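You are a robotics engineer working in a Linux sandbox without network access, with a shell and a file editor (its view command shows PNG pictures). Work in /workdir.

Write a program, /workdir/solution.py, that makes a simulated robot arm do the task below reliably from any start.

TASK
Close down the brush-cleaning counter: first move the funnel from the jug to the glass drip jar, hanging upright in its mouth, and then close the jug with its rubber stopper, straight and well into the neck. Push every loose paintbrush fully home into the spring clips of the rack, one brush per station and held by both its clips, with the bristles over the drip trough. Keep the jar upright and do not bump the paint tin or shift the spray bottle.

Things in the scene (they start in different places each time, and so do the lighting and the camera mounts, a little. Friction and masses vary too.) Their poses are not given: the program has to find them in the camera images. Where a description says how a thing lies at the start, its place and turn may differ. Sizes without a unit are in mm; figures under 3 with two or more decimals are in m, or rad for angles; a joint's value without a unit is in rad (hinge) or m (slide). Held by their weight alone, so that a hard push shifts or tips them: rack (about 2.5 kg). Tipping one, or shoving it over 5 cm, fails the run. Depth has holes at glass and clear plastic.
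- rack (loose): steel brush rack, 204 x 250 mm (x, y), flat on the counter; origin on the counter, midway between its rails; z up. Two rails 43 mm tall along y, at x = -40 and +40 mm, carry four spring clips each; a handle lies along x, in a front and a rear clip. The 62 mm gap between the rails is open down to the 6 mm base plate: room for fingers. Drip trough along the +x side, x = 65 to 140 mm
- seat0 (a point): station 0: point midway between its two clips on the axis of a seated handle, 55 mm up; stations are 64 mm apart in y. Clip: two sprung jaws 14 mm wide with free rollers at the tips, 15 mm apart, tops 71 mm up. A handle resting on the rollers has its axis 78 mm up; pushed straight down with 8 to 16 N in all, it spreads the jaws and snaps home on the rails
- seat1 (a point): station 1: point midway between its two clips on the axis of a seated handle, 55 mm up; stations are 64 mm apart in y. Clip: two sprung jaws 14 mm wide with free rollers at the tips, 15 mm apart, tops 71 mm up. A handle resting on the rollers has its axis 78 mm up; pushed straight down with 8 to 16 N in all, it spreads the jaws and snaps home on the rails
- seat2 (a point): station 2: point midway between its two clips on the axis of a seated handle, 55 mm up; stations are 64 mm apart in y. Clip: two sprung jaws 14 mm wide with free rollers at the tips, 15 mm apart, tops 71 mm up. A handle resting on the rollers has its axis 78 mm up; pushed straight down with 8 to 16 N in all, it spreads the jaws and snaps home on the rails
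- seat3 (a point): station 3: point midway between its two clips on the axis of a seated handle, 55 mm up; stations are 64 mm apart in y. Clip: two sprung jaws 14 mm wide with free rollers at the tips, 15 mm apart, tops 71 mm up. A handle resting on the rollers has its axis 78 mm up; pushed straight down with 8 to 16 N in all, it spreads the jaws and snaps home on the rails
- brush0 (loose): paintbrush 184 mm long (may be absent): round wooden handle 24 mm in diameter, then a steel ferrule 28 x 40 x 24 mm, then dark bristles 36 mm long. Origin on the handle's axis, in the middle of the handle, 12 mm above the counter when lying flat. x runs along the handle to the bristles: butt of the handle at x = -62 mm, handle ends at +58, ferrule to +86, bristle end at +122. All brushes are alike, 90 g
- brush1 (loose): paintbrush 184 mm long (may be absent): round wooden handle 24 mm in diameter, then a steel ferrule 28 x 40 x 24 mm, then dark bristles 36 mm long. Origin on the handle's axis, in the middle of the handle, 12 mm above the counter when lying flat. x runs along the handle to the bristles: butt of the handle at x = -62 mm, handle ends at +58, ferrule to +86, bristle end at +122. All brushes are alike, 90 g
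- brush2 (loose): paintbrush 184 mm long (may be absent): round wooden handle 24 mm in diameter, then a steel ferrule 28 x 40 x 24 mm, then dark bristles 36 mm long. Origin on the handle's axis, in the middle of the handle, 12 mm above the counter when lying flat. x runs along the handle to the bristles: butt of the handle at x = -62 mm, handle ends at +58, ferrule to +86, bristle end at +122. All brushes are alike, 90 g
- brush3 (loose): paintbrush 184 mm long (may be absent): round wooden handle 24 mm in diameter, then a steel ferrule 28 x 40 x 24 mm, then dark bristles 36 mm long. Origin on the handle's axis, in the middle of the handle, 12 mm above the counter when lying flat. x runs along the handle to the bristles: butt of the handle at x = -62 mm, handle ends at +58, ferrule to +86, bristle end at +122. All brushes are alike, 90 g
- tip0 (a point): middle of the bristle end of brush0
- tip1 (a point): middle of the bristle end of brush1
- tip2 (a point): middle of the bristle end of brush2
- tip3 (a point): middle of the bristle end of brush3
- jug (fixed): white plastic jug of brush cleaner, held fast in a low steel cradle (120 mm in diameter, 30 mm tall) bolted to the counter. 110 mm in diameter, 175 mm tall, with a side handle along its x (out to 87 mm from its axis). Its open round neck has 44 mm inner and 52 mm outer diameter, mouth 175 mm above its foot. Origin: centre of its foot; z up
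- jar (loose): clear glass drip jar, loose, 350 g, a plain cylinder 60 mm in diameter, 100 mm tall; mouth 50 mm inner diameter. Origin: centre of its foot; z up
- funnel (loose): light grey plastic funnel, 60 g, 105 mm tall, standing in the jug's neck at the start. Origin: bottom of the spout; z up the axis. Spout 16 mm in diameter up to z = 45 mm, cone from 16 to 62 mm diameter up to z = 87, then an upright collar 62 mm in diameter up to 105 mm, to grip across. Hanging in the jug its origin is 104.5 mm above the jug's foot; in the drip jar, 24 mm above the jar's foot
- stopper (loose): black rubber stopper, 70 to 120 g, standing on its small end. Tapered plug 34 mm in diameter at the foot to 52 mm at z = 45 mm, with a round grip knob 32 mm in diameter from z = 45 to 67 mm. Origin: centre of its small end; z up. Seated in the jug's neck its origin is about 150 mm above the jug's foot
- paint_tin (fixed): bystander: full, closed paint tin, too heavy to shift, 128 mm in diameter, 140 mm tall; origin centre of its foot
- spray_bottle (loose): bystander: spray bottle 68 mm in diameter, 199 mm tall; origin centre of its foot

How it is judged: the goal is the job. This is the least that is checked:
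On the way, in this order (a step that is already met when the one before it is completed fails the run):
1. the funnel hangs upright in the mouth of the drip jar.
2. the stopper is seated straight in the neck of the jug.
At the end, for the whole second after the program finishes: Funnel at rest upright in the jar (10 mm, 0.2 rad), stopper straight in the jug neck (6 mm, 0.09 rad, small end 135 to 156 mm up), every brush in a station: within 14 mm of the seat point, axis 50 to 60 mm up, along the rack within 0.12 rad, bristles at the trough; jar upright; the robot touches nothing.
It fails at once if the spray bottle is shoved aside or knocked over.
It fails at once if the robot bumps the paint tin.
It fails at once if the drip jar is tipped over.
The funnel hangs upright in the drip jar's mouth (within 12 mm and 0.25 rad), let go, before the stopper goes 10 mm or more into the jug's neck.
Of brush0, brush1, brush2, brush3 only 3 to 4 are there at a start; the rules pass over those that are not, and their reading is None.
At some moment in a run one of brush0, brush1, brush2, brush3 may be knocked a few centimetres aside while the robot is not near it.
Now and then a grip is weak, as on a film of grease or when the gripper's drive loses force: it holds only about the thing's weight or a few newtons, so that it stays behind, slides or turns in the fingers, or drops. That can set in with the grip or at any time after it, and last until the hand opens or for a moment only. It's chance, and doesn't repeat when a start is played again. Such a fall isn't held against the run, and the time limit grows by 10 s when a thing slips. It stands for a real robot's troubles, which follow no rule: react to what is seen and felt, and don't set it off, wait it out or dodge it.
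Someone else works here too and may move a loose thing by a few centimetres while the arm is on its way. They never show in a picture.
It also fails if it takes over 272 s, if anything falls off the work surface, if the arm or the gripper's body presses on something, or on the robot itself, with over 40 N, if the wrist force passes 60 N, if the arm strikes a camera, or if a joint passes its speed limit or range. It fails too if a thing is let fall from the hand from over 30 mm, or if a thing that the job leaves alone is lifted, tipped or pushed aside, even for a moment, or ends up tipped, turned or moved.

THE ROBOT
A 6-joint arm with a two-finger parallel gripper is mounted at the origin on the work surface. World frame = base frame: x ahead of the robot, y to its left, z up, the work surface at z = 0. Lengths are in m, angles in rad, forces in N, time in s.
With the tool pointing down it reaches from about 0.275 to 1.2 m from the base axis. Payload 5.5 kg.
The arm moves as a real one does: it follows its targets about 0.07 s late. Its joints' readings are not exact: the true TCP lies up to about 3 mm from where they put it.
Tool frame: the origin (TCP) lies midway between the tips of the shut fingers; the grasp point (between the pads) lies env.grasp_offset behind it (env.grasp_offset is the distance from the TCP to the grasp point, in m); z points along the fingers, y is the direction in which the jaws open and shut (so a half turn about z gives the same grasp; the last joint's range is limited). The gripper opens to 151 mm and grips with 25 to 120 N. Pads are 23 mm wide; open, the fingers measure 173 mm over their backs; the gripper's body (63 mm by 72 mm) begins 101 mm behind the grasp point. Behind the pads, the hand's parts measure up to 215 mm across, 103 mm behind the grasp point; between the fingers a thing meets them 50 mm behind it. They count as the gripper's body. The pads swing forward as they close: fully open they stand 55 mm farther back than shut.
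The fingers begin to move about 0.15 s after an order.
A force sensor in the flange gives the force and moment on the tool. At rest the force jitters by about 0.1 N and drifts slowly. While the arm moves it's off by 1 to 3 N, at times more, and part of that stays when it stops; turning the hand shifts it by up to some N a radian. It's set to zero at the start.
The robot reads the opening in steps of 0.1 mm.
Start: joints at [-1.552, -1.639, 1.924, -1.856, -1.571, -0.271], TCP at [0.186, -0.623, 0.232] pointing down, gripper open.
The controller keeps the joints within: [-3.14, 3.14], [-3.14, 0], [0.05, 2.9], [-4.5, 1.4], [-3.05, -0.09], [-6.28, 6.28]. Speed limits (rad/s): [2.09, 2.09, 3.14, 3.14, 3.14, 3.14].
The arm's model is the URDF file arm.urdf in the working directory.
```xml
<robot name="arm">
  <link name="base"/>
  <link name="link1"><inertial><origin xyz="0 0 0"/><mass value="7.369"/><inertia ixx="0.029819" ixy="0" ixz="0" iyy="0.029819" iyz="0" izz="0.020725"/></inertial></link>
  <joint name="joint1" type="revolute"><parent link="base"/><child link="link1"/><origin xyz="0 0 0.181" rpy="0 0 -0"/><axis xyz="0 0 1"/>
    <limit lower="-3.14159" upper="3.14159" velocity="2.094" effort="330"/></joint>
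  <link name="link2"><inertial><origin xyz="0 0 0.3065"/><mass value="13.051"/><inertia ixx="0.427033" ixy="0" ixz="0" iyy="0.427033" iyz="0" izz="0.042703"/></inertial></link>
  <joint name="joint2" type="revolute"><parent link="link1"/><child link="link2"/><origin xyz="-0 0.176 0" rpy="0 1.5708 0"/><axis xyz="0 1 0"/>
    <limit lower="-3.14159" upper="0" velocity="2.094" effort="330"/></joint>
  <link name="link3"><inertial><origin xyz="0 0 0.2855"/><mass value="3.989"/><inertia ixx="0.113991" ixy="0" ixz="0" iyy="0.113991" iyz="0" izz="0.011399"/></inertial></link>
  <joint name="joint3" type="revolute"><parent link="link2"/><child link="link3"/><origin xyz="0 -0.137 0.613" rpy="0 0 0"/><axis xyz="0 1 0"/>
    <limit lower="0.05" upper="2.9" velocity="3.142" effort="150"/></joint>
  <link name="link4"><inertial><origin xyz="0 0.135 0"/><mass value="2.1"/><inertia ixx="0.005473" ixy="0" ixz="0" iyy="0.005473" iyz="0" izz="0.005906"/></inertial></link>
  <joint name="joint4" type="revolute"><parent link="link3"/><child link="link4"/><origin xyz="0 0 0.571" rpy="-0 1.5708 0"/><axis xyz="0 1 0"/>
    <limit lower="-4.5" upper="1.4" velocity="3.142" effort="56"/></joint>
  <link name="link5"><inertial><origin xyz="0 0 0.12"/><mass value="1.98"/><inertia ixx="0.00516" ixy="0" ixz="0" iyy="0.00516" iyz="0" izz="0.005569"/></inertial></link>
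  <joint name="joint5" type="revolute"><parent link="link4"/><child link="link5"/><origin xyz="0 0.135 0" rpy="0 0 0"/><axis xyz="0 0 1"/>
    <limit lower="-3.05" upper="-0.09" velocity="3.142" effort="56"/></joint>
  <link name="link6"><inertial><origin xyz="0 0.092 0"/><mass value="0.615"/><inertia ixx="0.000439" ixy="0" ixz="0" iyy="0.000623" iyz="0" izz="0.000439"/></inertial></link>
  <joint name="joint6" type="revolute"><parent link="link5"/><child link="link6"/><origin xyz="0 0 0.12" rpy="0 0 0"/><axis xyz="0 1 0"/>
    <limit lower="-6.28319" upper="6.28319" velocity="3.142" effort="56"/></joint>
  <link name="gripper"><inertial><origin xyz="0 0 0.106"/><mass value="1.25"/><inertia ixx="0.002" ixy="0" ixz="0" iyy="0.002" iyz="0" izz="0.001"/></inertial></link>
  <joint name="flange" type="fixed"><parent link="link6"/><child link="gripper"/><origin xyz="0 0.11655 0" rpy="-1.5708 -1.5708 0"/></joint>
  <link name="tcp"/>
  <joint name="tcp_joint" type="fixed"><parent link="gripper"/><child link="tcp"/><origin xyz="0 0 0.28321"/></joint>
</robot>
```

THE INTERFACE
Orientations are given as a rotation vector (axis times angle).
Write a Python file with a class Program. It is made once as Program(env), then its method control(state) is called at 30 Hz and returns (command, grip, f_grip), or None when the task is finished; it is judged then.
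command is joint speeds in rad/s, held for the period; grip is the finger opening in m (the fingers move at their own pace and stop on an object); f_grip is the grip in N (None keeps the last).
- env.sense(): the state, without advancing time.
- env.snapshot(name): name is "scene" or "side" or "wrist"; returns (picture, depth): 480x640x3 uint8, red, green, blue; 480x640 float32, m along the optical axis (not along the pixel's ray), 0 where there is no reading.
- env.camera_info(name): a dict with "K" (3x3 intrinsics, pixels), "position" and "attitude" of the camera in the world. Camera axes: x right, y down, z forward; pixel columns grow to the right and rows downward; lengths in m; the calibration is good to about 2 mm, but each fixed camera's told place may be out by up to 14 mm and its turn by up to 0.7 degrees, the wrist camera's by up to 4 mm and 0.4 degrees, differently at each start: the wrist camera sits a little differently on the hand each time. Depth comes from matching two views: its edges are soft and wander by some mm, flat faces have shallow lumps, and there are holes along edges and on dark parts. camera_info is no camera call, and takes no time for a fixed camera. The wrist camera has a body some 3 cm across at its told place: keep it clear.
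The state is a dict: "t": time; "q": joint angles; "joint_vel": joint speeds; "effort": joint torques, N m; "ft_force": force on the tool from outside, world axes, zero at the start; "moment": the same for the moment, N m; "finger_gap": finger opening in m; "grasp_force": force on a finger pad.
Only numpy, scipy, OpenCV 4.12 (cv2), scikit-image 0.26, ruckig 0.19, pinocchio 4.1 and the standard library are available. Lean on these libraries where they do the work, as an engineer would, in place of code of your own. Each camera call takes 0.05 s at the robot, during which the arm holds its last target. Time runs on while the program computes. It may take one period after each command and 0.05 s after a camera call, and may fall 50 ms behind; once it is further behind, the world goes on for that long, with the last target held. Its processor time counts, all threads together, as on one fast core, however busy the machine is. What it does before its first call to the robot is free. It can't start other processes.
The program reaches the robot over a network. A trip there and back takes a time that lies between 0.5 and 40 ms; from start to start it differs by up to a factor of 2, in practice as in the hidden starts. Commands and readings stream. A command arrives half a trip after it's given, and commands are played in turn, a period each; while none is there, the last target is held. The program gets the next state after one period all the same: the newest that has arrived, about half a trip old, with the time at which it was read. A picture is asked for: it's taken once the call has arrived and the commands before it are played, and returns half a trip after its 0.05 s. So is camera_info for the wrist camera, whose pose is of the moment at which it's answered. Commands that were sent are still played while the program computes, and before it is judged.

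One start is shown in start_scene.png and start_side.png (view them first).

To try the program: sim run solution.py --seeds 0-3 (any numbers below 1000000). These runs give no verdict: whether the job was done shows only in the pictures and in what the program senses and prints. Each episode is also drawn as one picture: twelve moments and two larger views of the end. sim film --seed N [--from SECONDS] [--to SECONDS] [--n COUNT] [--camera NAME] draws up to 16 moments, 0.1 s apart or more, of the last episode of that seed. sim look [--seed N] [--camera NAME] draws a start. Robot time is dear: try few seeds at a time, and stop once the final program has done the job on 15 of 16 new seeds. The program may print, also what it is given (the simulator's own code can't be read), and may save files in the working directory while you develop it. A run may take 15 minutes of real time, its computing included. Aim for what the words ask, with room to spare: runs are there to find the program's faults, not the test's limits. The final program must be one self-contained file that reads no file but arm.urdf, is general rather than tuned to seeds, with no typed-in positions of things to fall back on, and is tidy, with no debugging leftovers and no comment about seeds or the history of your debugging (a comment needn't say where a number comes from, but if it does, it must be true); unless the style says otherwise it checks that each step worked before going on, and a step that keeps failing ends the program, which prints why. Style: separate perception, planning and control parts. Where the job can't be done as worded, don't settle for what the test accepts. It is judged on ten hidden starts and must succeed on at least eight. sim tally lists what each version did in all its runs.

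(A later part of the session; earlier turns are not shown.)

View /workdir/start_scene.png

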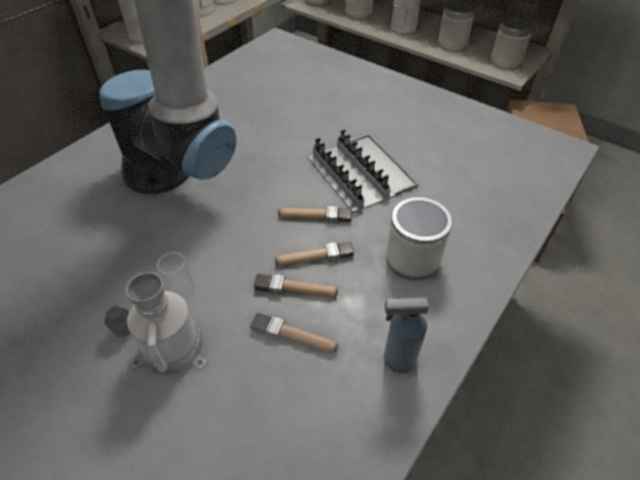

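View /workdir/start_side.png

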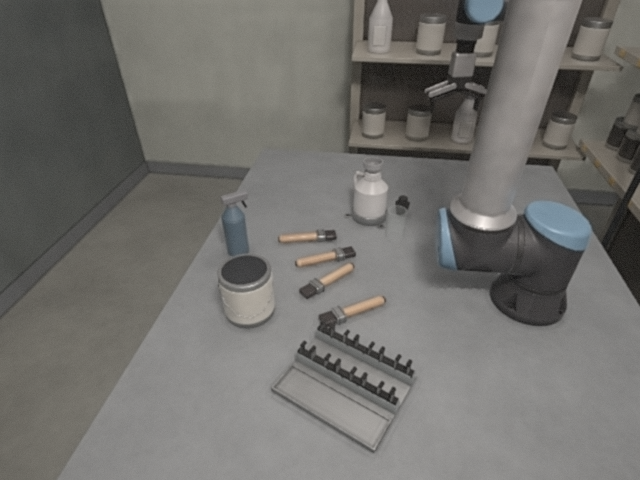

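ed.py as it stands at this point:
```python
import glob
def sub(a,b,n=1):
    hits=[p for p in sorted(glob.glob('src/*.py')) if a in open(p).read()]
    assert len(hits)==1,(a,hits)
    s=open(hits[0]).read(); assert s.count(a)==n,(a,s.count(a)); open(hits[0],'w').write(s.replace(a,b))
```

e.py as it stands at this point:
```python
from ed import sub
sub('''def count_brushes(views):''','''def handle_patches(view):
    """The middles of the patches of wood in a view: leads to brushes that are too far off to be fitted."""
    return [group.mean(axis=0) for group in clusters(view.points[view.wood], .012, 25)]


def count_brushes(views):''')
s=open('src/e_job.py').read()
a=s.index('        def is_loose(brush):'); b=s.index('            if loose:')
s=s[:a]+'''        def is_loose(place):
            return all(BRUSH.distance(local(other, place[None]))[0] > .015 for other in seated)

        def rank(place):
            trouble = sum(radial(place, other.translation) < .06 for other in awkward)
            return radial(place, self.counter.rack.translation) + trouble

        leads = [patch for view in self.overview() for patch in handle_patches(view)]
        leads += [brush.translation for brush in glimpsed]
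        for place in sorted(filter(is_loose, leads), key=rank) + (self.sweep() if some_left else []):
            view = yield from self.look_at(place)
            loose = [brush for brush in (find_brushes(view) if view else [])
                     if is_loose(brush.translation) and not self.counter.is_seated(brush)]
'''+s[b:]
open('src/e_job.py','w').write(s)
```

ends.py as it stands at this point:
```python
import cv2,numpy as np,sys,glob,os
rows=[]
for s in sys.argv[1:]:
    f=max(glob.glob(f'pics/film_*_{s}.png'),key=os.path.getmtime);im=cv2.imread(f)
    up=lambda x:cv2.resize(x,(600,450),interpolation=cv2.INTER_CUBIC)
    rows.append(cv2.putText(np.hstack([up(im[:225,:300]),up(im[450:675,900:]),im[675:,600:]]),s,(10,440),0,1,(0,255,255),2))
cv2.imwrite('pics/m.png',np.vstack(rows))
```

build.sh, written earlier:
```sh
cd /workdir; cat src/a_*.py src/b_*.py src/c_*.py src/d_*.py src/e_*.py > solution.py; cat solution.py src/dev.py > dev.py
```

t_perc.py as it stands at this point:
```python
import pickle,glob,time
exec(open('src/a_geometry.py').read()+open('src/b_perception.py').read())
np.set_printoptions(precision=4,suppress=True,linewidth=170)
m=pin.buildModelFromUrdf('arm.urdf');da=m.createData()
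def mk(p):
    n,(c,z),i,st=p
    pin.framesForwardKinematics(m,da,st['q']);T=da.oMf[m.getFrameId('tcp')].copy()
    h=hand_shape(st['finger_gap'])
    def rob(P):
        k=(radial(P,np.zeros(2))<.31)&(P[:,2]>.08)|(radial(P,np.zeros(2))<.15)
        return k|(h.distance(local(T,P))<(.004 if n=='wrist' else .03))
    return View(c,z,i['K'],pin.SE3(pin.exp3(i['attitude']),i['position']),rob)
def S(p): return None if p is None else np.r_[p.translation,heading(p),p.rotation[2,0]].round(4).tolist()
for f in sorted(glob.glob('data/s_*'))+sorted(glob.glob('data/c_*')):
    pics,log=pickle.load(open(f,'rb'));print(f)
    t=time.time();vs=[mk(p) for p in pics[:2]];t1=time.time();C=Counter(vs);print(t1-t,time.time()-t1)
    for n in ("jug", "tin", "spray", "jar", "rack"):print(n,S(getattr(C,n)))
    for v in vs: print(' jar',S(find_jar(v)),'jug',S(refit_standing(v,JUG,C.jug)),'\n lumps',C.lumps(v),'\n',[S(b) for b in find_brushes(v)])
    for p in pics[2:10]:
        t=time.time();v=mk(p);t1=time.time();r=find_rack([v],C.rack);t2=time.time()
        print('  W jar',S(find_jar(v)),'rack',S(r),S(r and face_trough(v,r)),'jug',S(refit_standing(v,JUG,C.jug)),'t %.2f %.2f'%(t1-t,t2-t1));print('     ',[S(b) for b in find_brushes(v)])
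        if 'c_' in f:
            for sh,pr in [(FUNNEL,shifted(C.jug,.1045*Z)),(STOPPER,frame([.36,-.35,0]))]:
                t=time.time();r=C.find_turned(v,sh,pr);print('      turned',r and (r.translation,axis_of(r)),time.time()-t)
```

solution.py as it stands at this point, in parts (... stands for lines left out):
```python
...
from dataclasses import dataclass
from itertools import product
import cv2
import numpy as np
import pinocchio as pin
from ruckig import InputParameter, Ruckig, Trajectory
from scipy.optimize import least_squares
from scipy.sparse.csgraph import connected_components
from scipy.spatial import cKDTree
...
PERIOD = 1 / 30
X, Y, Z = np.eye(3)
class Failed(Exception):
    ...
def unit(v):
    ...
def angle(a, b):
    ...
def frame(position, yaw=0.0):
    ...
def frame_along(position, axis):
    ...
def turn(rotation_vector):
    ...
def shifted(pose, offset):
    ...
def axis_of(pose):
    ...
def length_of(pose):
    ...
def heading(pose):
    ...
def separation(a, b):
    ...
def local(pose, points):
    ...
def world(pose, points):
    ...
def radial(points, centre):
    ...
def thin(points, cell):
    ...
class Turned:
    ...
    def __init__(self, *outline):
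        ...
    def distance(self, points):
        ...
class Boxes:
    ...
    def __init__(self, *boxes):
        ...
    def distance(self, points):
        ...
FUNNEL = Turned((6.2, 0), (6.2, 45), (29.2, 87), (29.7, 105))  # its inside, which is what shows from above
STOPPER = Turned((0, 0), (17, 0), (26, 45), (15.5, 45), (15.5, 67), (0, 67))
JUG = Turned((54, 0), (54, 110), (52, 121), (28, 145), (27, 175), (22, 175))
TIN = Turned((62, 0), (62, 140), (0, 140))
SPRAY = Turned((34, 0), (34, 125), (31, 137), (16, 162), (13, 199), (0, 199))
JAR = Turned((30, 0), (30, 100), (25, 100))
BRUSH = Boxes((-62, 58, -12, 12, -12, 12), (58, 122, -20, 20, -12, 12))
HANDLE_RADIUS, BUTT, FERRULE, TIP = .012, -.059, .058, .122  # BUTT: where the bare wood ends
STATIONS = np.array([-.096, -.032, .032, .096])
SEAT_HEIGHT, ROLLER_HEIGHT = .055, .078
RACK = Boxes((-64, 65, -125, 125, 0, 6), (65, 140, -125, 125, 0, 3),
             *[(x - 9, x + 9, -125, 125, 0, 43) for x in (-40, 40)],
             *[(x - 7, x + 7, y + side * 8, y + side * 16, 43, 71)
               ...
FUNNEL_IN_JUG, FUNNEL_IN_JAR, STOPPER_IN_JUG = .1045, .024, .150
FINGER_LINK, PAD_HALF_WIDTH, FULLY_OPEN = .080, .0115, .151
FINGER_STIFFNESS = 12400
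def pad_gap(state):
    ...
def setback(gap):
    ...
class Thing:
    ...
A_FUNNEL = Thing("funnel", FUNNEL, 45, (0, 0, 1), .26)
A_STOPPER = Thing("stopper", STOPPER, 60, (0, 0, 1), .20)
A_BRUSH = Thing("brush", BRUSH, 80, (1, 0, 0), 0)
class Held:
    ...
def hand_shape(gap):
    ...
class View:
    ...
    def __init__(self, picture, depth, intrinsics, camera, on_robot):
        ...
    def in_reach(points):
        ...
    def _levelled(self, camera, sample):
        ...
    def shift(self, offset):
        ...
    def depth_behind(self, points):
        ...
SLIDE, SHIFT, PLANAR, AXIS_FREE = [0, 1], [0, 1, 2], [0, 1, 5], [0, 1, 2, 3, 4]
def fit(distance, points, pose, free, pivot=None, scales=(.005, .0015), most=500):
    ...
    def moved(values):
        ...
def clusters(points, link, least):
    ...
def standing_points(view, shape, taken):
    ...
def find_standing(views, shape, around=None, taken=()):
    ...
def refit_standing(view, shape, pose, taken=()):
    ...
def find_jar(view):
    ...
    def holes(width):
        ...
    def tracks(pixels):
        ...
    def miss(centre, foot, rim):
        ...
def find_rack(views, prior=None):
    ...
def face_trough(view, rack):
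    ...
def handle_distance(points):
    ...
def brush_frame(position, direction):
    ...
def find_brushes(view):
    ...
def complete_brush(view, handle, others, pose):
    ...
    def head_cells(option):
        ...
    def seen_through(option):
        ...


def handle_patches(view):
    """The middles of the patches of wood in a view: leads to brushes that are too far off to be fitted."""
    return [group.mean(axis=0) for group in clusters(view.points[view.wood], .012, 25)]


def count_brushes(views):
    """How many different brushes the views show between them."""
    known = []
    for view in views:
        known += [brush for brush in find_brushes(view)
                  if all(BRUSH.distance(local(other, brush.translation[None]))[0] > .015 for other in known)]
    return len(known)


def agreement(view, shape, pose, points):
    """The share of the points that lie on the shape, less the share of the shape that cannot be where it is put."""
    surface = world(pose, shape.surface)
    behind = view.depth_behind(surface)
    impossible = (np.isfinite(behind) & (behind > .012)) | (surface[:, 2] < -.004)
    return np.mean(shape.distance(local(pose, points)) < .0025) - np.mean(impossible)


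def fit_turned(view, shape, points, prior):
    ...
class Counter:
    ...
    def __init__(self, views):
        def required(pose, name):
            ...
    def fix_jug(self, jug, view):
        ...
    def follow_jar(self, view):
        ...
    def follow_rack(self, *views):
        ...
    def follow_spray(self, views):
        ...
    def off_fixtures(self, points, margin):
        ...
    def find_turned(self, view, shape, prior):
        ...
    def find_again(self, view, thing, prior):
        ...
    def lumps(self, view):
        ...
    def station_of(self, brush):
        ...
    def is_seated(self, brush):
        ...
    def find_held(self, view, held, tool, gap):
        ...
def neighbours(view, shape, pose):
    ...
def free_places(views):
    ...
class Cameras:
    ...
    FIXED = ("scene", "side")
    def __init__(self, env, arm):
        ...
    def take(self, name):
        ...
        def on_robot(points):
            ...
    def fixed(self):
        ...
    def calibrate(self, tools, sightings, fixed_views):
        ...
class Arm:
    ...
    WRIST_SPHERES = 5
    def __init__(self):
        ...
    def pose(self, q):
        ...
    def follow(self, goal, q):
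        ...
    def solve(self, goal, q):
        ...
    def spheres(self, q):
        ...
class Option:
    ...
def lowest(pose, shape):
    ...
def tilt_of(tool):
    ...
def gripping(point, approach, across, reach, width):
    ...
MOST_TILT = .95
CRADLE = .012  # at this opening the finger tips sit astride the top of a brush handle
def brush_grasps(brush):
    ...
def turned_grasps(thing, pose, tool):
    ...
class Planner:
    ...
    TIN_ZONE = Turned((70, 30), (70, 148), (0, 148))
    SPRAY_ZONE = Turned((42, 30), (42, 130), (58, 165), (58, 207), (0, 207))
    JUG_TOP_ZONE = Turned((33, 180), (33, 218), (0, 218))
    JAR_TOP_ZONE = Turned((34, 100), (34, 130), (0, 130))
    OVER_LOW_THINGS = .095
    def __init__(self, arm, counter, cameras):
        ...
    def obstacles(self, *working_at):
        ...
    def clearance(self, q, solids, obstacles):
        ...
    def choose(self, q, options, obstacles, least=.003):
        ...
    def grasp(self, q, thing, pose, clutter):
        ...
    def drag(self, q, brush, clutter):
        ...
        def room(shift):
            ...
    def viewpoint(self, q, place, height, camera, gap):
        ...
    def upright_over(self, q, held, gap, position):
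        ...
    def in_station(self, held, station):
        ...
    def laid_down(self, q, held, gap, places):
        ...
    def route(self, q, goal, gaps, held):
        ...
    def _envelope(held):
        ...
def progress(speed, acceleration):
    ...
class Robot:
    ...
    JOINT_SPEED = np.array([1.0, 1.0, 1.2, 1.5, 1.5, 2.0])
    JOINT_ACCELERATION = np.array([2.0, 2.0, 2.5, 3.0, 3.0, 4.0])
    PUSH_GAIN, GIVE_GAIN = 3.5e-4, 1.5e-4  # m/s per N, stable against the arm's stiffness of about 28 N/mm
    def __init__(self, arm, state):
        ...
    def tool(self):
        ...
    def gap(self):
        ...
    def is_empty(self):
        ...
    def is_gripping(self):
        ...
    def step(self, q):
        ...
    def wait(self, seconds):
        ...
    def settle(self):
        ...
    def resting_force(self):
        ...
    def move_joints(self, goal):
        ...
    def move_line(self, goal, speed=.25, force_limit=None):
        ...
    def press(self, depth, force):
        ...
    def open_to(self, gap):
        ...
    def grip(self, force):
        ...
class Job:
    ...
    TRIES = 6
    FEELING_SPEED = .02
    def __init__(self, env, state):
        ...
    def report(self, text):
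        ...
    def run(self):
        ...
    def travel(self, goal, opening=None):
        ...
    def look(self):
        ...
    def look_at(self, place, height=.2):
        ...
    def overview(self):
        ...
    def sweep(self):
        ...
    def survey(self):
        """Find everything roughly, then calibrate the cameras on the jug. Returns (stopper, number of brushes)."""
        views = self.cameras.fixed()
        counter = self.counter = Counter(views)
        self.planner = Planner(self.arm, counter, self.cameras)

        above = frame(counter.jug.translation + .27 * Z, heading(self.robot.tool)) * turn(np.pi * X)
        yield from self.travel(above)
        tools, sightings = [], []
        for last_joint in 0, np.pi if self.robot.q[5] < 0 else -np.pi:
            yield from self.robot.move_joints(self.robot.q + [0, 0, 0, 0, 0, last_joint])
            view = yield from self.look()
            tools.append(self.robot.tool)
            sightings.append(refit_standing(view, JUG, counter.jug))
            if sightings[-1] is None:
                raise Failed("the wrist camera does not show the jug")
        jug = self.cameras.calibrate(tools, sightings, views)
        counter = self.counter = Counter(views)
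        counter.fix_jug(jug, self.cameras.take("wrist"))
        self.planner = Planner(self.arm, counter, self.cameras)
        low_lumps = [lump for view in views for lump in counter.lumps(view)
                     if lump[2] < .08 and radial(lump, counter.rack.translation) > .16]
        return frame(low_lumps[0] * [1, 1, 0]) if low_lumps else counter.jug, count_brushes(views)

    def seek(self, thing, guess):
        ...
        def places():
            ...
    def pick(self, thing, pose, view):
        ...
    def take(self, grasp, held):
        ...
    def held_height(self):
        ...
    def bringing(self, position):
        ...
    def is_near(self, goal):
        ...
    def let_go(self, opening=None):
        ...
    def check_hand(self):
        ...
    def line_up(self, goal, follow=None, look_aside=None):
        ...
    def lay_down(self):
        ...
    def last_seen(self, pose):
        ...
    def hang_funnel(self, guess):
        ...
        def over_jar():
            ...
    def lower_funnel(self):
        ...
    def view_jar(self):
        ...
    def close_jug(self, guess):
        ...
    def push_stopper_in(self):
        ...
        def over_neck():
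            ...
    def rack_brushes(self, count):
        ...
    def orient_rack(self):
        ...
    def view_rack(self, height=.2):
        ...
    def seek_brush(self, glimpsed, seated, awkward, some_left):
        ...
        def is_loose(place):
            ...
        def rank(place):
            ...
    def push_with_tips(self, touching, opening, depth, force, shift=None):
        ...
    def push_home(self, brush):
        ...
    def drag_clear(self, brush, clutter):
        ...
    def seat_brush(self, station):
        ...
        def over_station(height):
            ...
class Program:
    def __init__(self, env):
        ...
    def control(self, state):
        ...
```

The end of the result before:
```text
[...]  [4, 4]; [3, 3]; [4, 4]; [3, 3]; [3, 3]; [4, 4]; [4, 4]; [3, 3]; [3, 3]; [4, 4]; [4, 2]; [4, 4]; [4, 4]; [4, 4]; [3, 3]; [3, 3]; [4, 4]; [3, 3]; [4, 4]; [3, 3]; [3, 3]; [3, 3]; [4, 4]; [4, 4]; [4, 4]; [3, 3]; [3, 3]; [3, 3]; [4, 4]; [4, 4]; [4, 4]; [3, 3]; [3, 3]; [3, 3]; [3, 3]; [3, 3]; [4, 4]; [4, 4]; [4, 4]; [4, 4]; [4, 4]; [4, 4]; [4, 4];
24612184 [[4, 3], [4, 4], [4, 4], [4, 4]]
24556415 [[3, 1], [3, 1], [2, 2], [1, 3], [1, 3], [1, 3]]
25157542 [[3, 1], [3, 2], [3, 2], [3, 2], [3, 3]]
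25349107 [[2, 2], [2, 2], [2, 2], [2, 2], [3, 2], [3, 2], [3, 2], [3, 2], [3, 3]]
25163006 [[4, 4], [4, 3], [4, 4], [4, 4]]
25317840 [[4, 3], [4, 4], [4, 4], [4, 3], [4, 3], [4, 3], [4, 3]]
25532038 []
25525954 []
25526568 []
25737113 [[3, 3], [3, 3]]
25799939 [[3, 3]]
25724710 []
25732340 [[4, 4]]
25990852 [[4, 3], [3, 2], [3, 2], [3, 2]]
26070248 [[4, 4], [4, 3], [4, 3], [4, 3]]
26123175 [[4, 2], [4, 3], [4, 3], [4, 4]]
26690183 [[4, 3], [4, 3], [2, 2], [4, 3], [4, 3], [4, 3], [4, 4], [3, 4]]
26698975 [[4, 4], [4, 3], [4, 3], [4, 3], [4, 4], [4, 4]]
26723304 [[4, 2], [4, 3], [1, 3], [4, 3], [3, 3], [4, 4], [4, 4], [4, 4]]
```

```bash
cd /workdir && cat > e.py <<'E'
from ed import sub
s=open('src/b_perception.py').read()
a=s.index('def count_brushes'); b=s.index('def agreement')
open('src/b_perception.py','w').write(s[:a]+s[b:])
sub('''        return frame(low_lumps[0] * [1, 1, 0]) if low_lumps else counter.jug, count_brushes(views)
''','''        brush_count = max(len(handle_patches(view)) for view in views)
        return frame(low_lumps[0] * [1, 1, 0]) if low_lumps else counter.jug, brush_count
''')
E
python3 e.py; sh build.sh; awk 'length>120' solution.py; python3 -m pyflakes solution.py 2>&1 | head; md5sum solution.py; sim run solution.py --seeds 112,114,206 && python3 ends.py 112 114 206
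```

View /workdir/pics/m.png

```text
16b3c37100a10a666ec7c920eef2b454  solution.py
seed 112: ran (155.46 s, 8.67 s of it while the program computed)
  peaks (forces smoothed over 0.04 s; joint_speed as a share of its limit): {'wrist_N': 25.09, 'joint_speed': 0.63}; upsets: ['brush0 knocked at 71.3 s']
  printed:
      25.2 s  the funnel hangs in the jar
      44.2 s  the stopper is seated in the jug
      46.9 s  brushes seated in stations []
      71.4 s  brushes seated in stations [0]
      97.6 s  brushes seated in stations [0, 1]
     122.9 s  brushes seated in stations [0, 1, 2]
     148.6 s  brushes seated in stations [0, 1, 2, 3]
     151.4 s  the funnel hangs in the jar
     153.7 s  the stopper is seated in the jug
     153.7 s  the counter is closed down
seed 114: ran (130.71 s, 7.68 s of it while the program computed)
  peaks (forces smoothed over 0.04 s; joint_speed as a share of its limit): {'wrist_N': 24.87, 'joint_speed': 0.63}; upsets: ['brush0 knocked at 8.6 s']
  printed:
      24.9 s  the funnel hangs in the jar
      44.6 s  the stopper is seated in the jug
      47.1 s  brushes seated in stations []
      57.1 s  the grip on the brush did not take
      76.6 s  brushes seated in stations [0]
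     101.1 s  brushes seated in stations [0, 1]
     124.3 s  brushes seated in stations [0, 1, 2]
     126.8 s  the funnel hangs in the jar
     128.9 s  the stopper is seated in the jug
     128.9 s  the counter is closed down
seed 206: ran (151.56 s, 9.19 s of it while the program computed)
  peaks (forces smoothed over 0.04 s; joint_speed as a share of its limit): {'wrist_N': 25.07, 'joint_speed': 0.63}; upsets: ['jar was moved 22 mm at 17.9 s', 'brush2 knocked at 58.0 s']
  printed:
      26.3 s  the funnel hangs in the jar
      45.8 s  the stopper is seated in the jug
      48.2 s  brushes seated in stations []
      71.4 s  brushes seated in stations [0]
      95.1 s  brushes seated in stations [0, 1]
     120.0 s  brushes seated in stations [0, 1, 2]
     144.8 s  brushes seated in stations [0, 1, 2, 3]
     147.4 s  the funnel hangs in the jar
     149.8 s  the stopper is seated in the jug
     149.8 s  the counter is closed down
seed 112 drawn, picture: /workdir/pics/film_70_112.png
seed 114 drawn, picture: /workdir/pics/film_70_114.png
seed 206 drawn, picture: /workdir/pics/film_70_206.png
3 run
```

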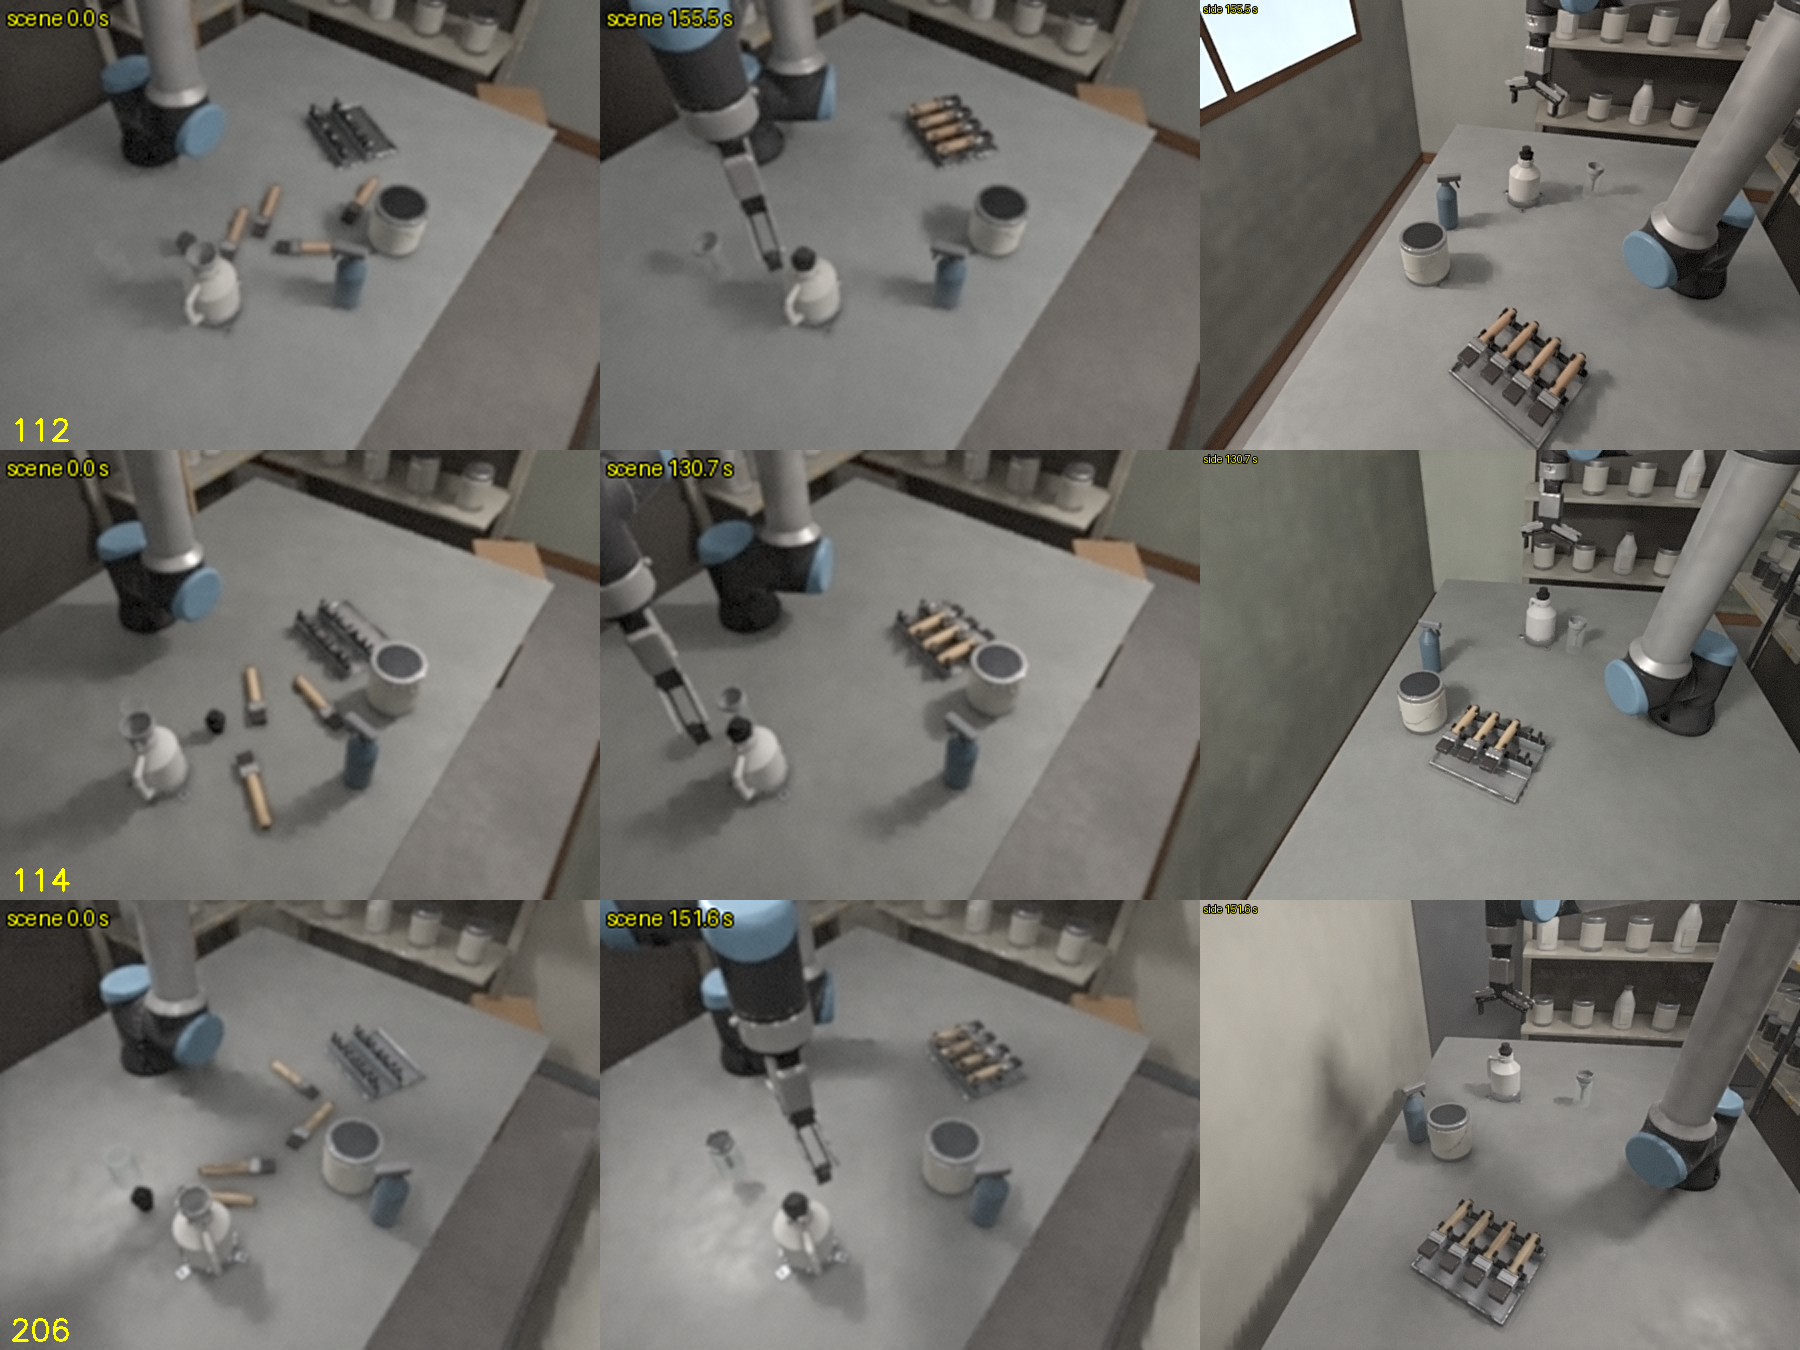

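```bash
cd /workdir && sim run solution.py --seeds 300-303 | tee v300.txt && python3 ends.py 300 301 302 303
```

View /workdir/pics/m.png

```text
seed 300: ran (128.32 s, 7.16 s of it while the program computed)
  peaks (forces smoothed over 0.04 s; joint_speed as a share of its limit): {'wrist_N': 24.98, 'joint_speed': 0.63}; upsets: ['jar was moved 15 mm at 15.8 s']
  printed:
      26.8 s  the funnel hangs in the jar
      45.5 s  the stopper is seated in the jug
      48.1 s  brushes seated in stations []
      71.6 s  brushes seated in stations [0]
      96.5 s  brushes seated in stations [0, 1]
     121.5 s  brushes seated in stations [0, 1, 2]
     124.3 s  the funnel hangs in the jar
     126.6 s  the stopper is seated in the jug
     126.6 s  the counter is closed down
seed 301: ran (127.21 s, 8.03 s of it while the program computed)
  peaks (forces smoothed over 0.04 s; joint_speed as a share of its limit): {'wrist_N': 24.53, 'joint_speed': 0.63}; upsets: ['jar was moved 23 mm at 8.7 s']
  printed:
      26.6 s  the funnel hangs in the jar
      46.0 s  the stopper is seated in the jug
      48.5 s  brushes seated in stations []
      71.9 s  brushes seated in stations [0]
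      96.4 s  brushes seated in stations [0, 1]
     121.3 s  brushes seated in stations [0, 1, 2]
     123.4 s  the funnel hangs in the jar
     125.4 s  the stopper is seated in the jug
     125.4 s  the counter is closed down
seed 302: ran (129.16 s, 7.69 s of it while the program computed)
  peaks (forces smoothed over 0.04 s; joint_speed as a share of its limit): {'wrist_N': 25.01, 'joint_speed': 0.63}; upsets: ['jar was moved 35 mm at 11.2 s']
  printed:
      26.8 s  the funnel hangs in the jar
      45.7 s  the stopper is seated in the jug
      48.3 s  brushes seated in stations []
      72.9 s  brushes seated in stations [0]
      97.2 s  brushes seated in stations [0, 1]
     122.4 s  brushes seated in stations [0, 1, 2]
     125.3 s  the funnel hangs in the jar
     127.4 s  the stopper is seated in the jug
     127.4 s  the counter is closed down
seed 303: ran (148.48 s, 9.11 s of it while the program computed)
  peaks (forces smoothed over 0.04 s; joint_speed as a share of its limit): {'wrist_N': 24.55, 'joint_speed': 0.63}; upsets: ['brush3 knocked at 53.4 s']
  printed:
      25.3 s  the funnel hangs in the jar
      45.1 s  the stopper is seated in the jug
      47.8 s  brushes seated in stations []
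      72.0 s  brushes seated in stations [0]
      94.6 s  brushes seated in stations [0, 1]
     117.8 s  brushes seated in stations [0, 1, 2]
     142.1 s  brushes seated in stations [0, 1, 2, 3]
     144.6 s  the funnel hangs in the jar
     146.7 s  the stopper is seated in the jug
     146.7 s  the counter is closed down
seed 300 drawn, picture: /workdir/pics/film_74_300.png
seed 301 drawn, picture: /workdir/pics/film_74_301.png
seed 302 drawn, picture: /workdir/pics/film_74_302.png
seed 303 drawn, picture: /workdir/pics/film_74_303.png
4 run
```

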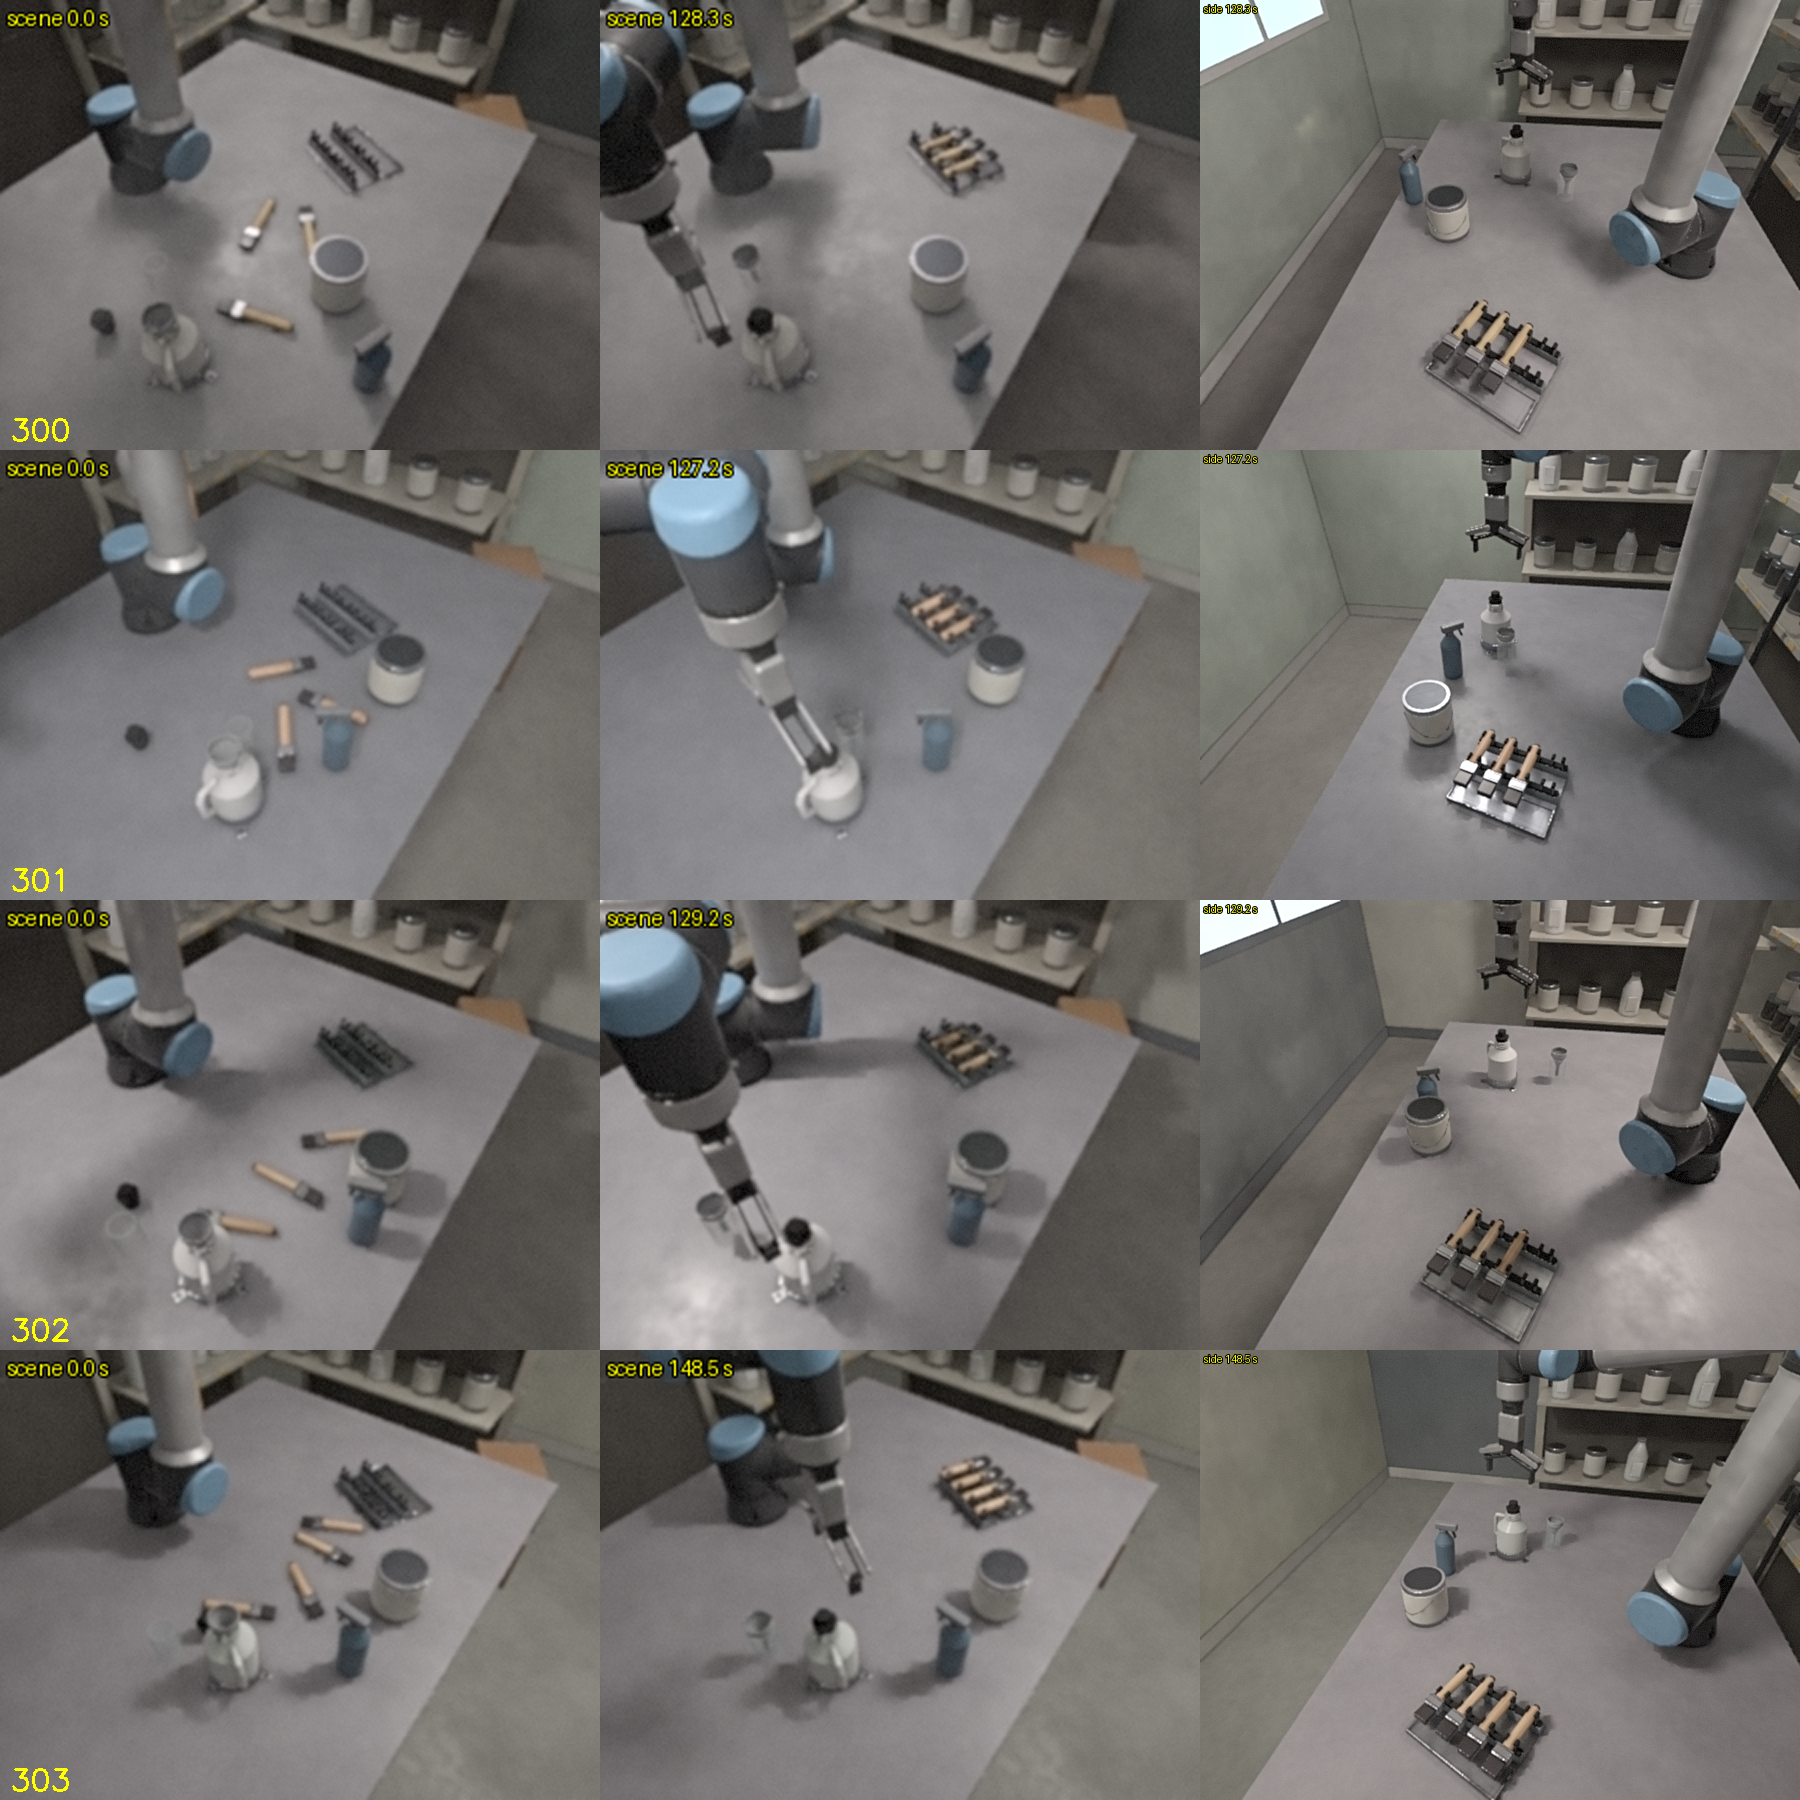

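```bash
cd /workdir && sim run solution.py --seeds 304-307 | tee v304.txt && python3 ends.py 304 305 306 307
```

View /workdir/pics/m.png

```text
seed 304: ran (123.35 s, 7.26 s of it while the program computed)
  peaks (forces smoothed over 0.04 s; joint_speed as a share of its limit): {'wrist_N': 24.87, 'joint_speed': 0.63}
  printed:
      24.8 s  the funnel hangs in the jar
      43.7 s  the stopper is seated in the jug
      46.2 s  brushes seated in stations []
      70.6 s  brushes seated in stations [0]
      92.5 s  brushes seated in stations [0, 1]
     117.2 s  brushes seated in stations [0, 1, 2]
     119.4 s  the funnel hangs in the jar
     121.6 s  the stopper is seated in the jug
     121.6 s  the counter is closed down
seed 305: ran (134.5 s, 8.15 s of it while the program computed)
  peaks (forces smoothed over 0.04 s; joint_speed as a share of its limit): {'wrist_N': 25.51, 'joint_speed': 0.63}; upsets: ['jar was moved 32 mm at 2.2 s', 'brush0 knocked at 17.6 s']
  printed:
      27.0 s  the funnel hangs in the jar
      45.7 s  the stopper is seated in the jug
      48.2 s  brushes seated in stations []
      71.8 s  brushes seated in stations [0]
      85.1 s  the grip on the brush did not take
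     103.4 s  brushes seated in stations [0, 1]
     128.0 s  brushes seated in stations [0, 1, 2]
     130.6 s  the funnel hangs in the jar
     132.7 s  the stopper is seated in the jug
     132.7 s  the counter is closed down
seed 306: ran (126.27 s, 6.54 s of it while the program computed)
  peaks (forces smoothed over 0.04 s; joint_speed as a share of its limit): {'wrist_N': 24.8, 'joint_speed': 0.63}; upsets: ['jar was moved 31 mm at 2.0 s']
  printed:
      26.3 s  the funnel hangs in the jar
      45.4 s  the stopper is seated in the jug
      48.2 s  brushes seated in stations []
      71.6 s  brushes seated in stations [0]
      94.6 s  brushes seated in stations [0, 1]
     119.6 s  brushes seated in stations [0, 1, 2]
     122.4 s  the funnel hangs in the jar
     124.5 s  the stopper is seated in the jug
     124.5 s  the counter is closed down
seed 307: ran (156.94 s, 8.73 s of it while the program computed)
  peaks (forces smoothed over 0.04 s; joint_speed as a share of its limit): {'wrist_N': 24.9, 'joint_speed': 0.63}
  printed:
      25.4 s  the funnel hangs in the jar
      35.6 s  the grip on the stopper did not take
      51.2 s  the stopper is seated in the jug
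      53.9 s  brushes seated in stations []
      78.4 s  brushes seated in stations [0]
     102.5 s  brushes seated in stations [0, 1]
     127.4 s  brushes seated in stations [0, 1, 2]
     150.6 s  brushes seated in stations [0, 1, 2, 3]
     153.1 s  the funnel hangs in the jar
     155.1 s  the stopper is seated in the jug
     155.1 s  the counter is closed down
seed 304 drawn, picture: /workdir/pics/film_78_304.png
seed 305 drawn, picture: /workdir/pics/film_78_305.png
seed 306 drawn, picture: /workdir/pics/film_78_306.png
seed 307 drawn, picture: /workdir/pics/film_78_307.png
4 run
```

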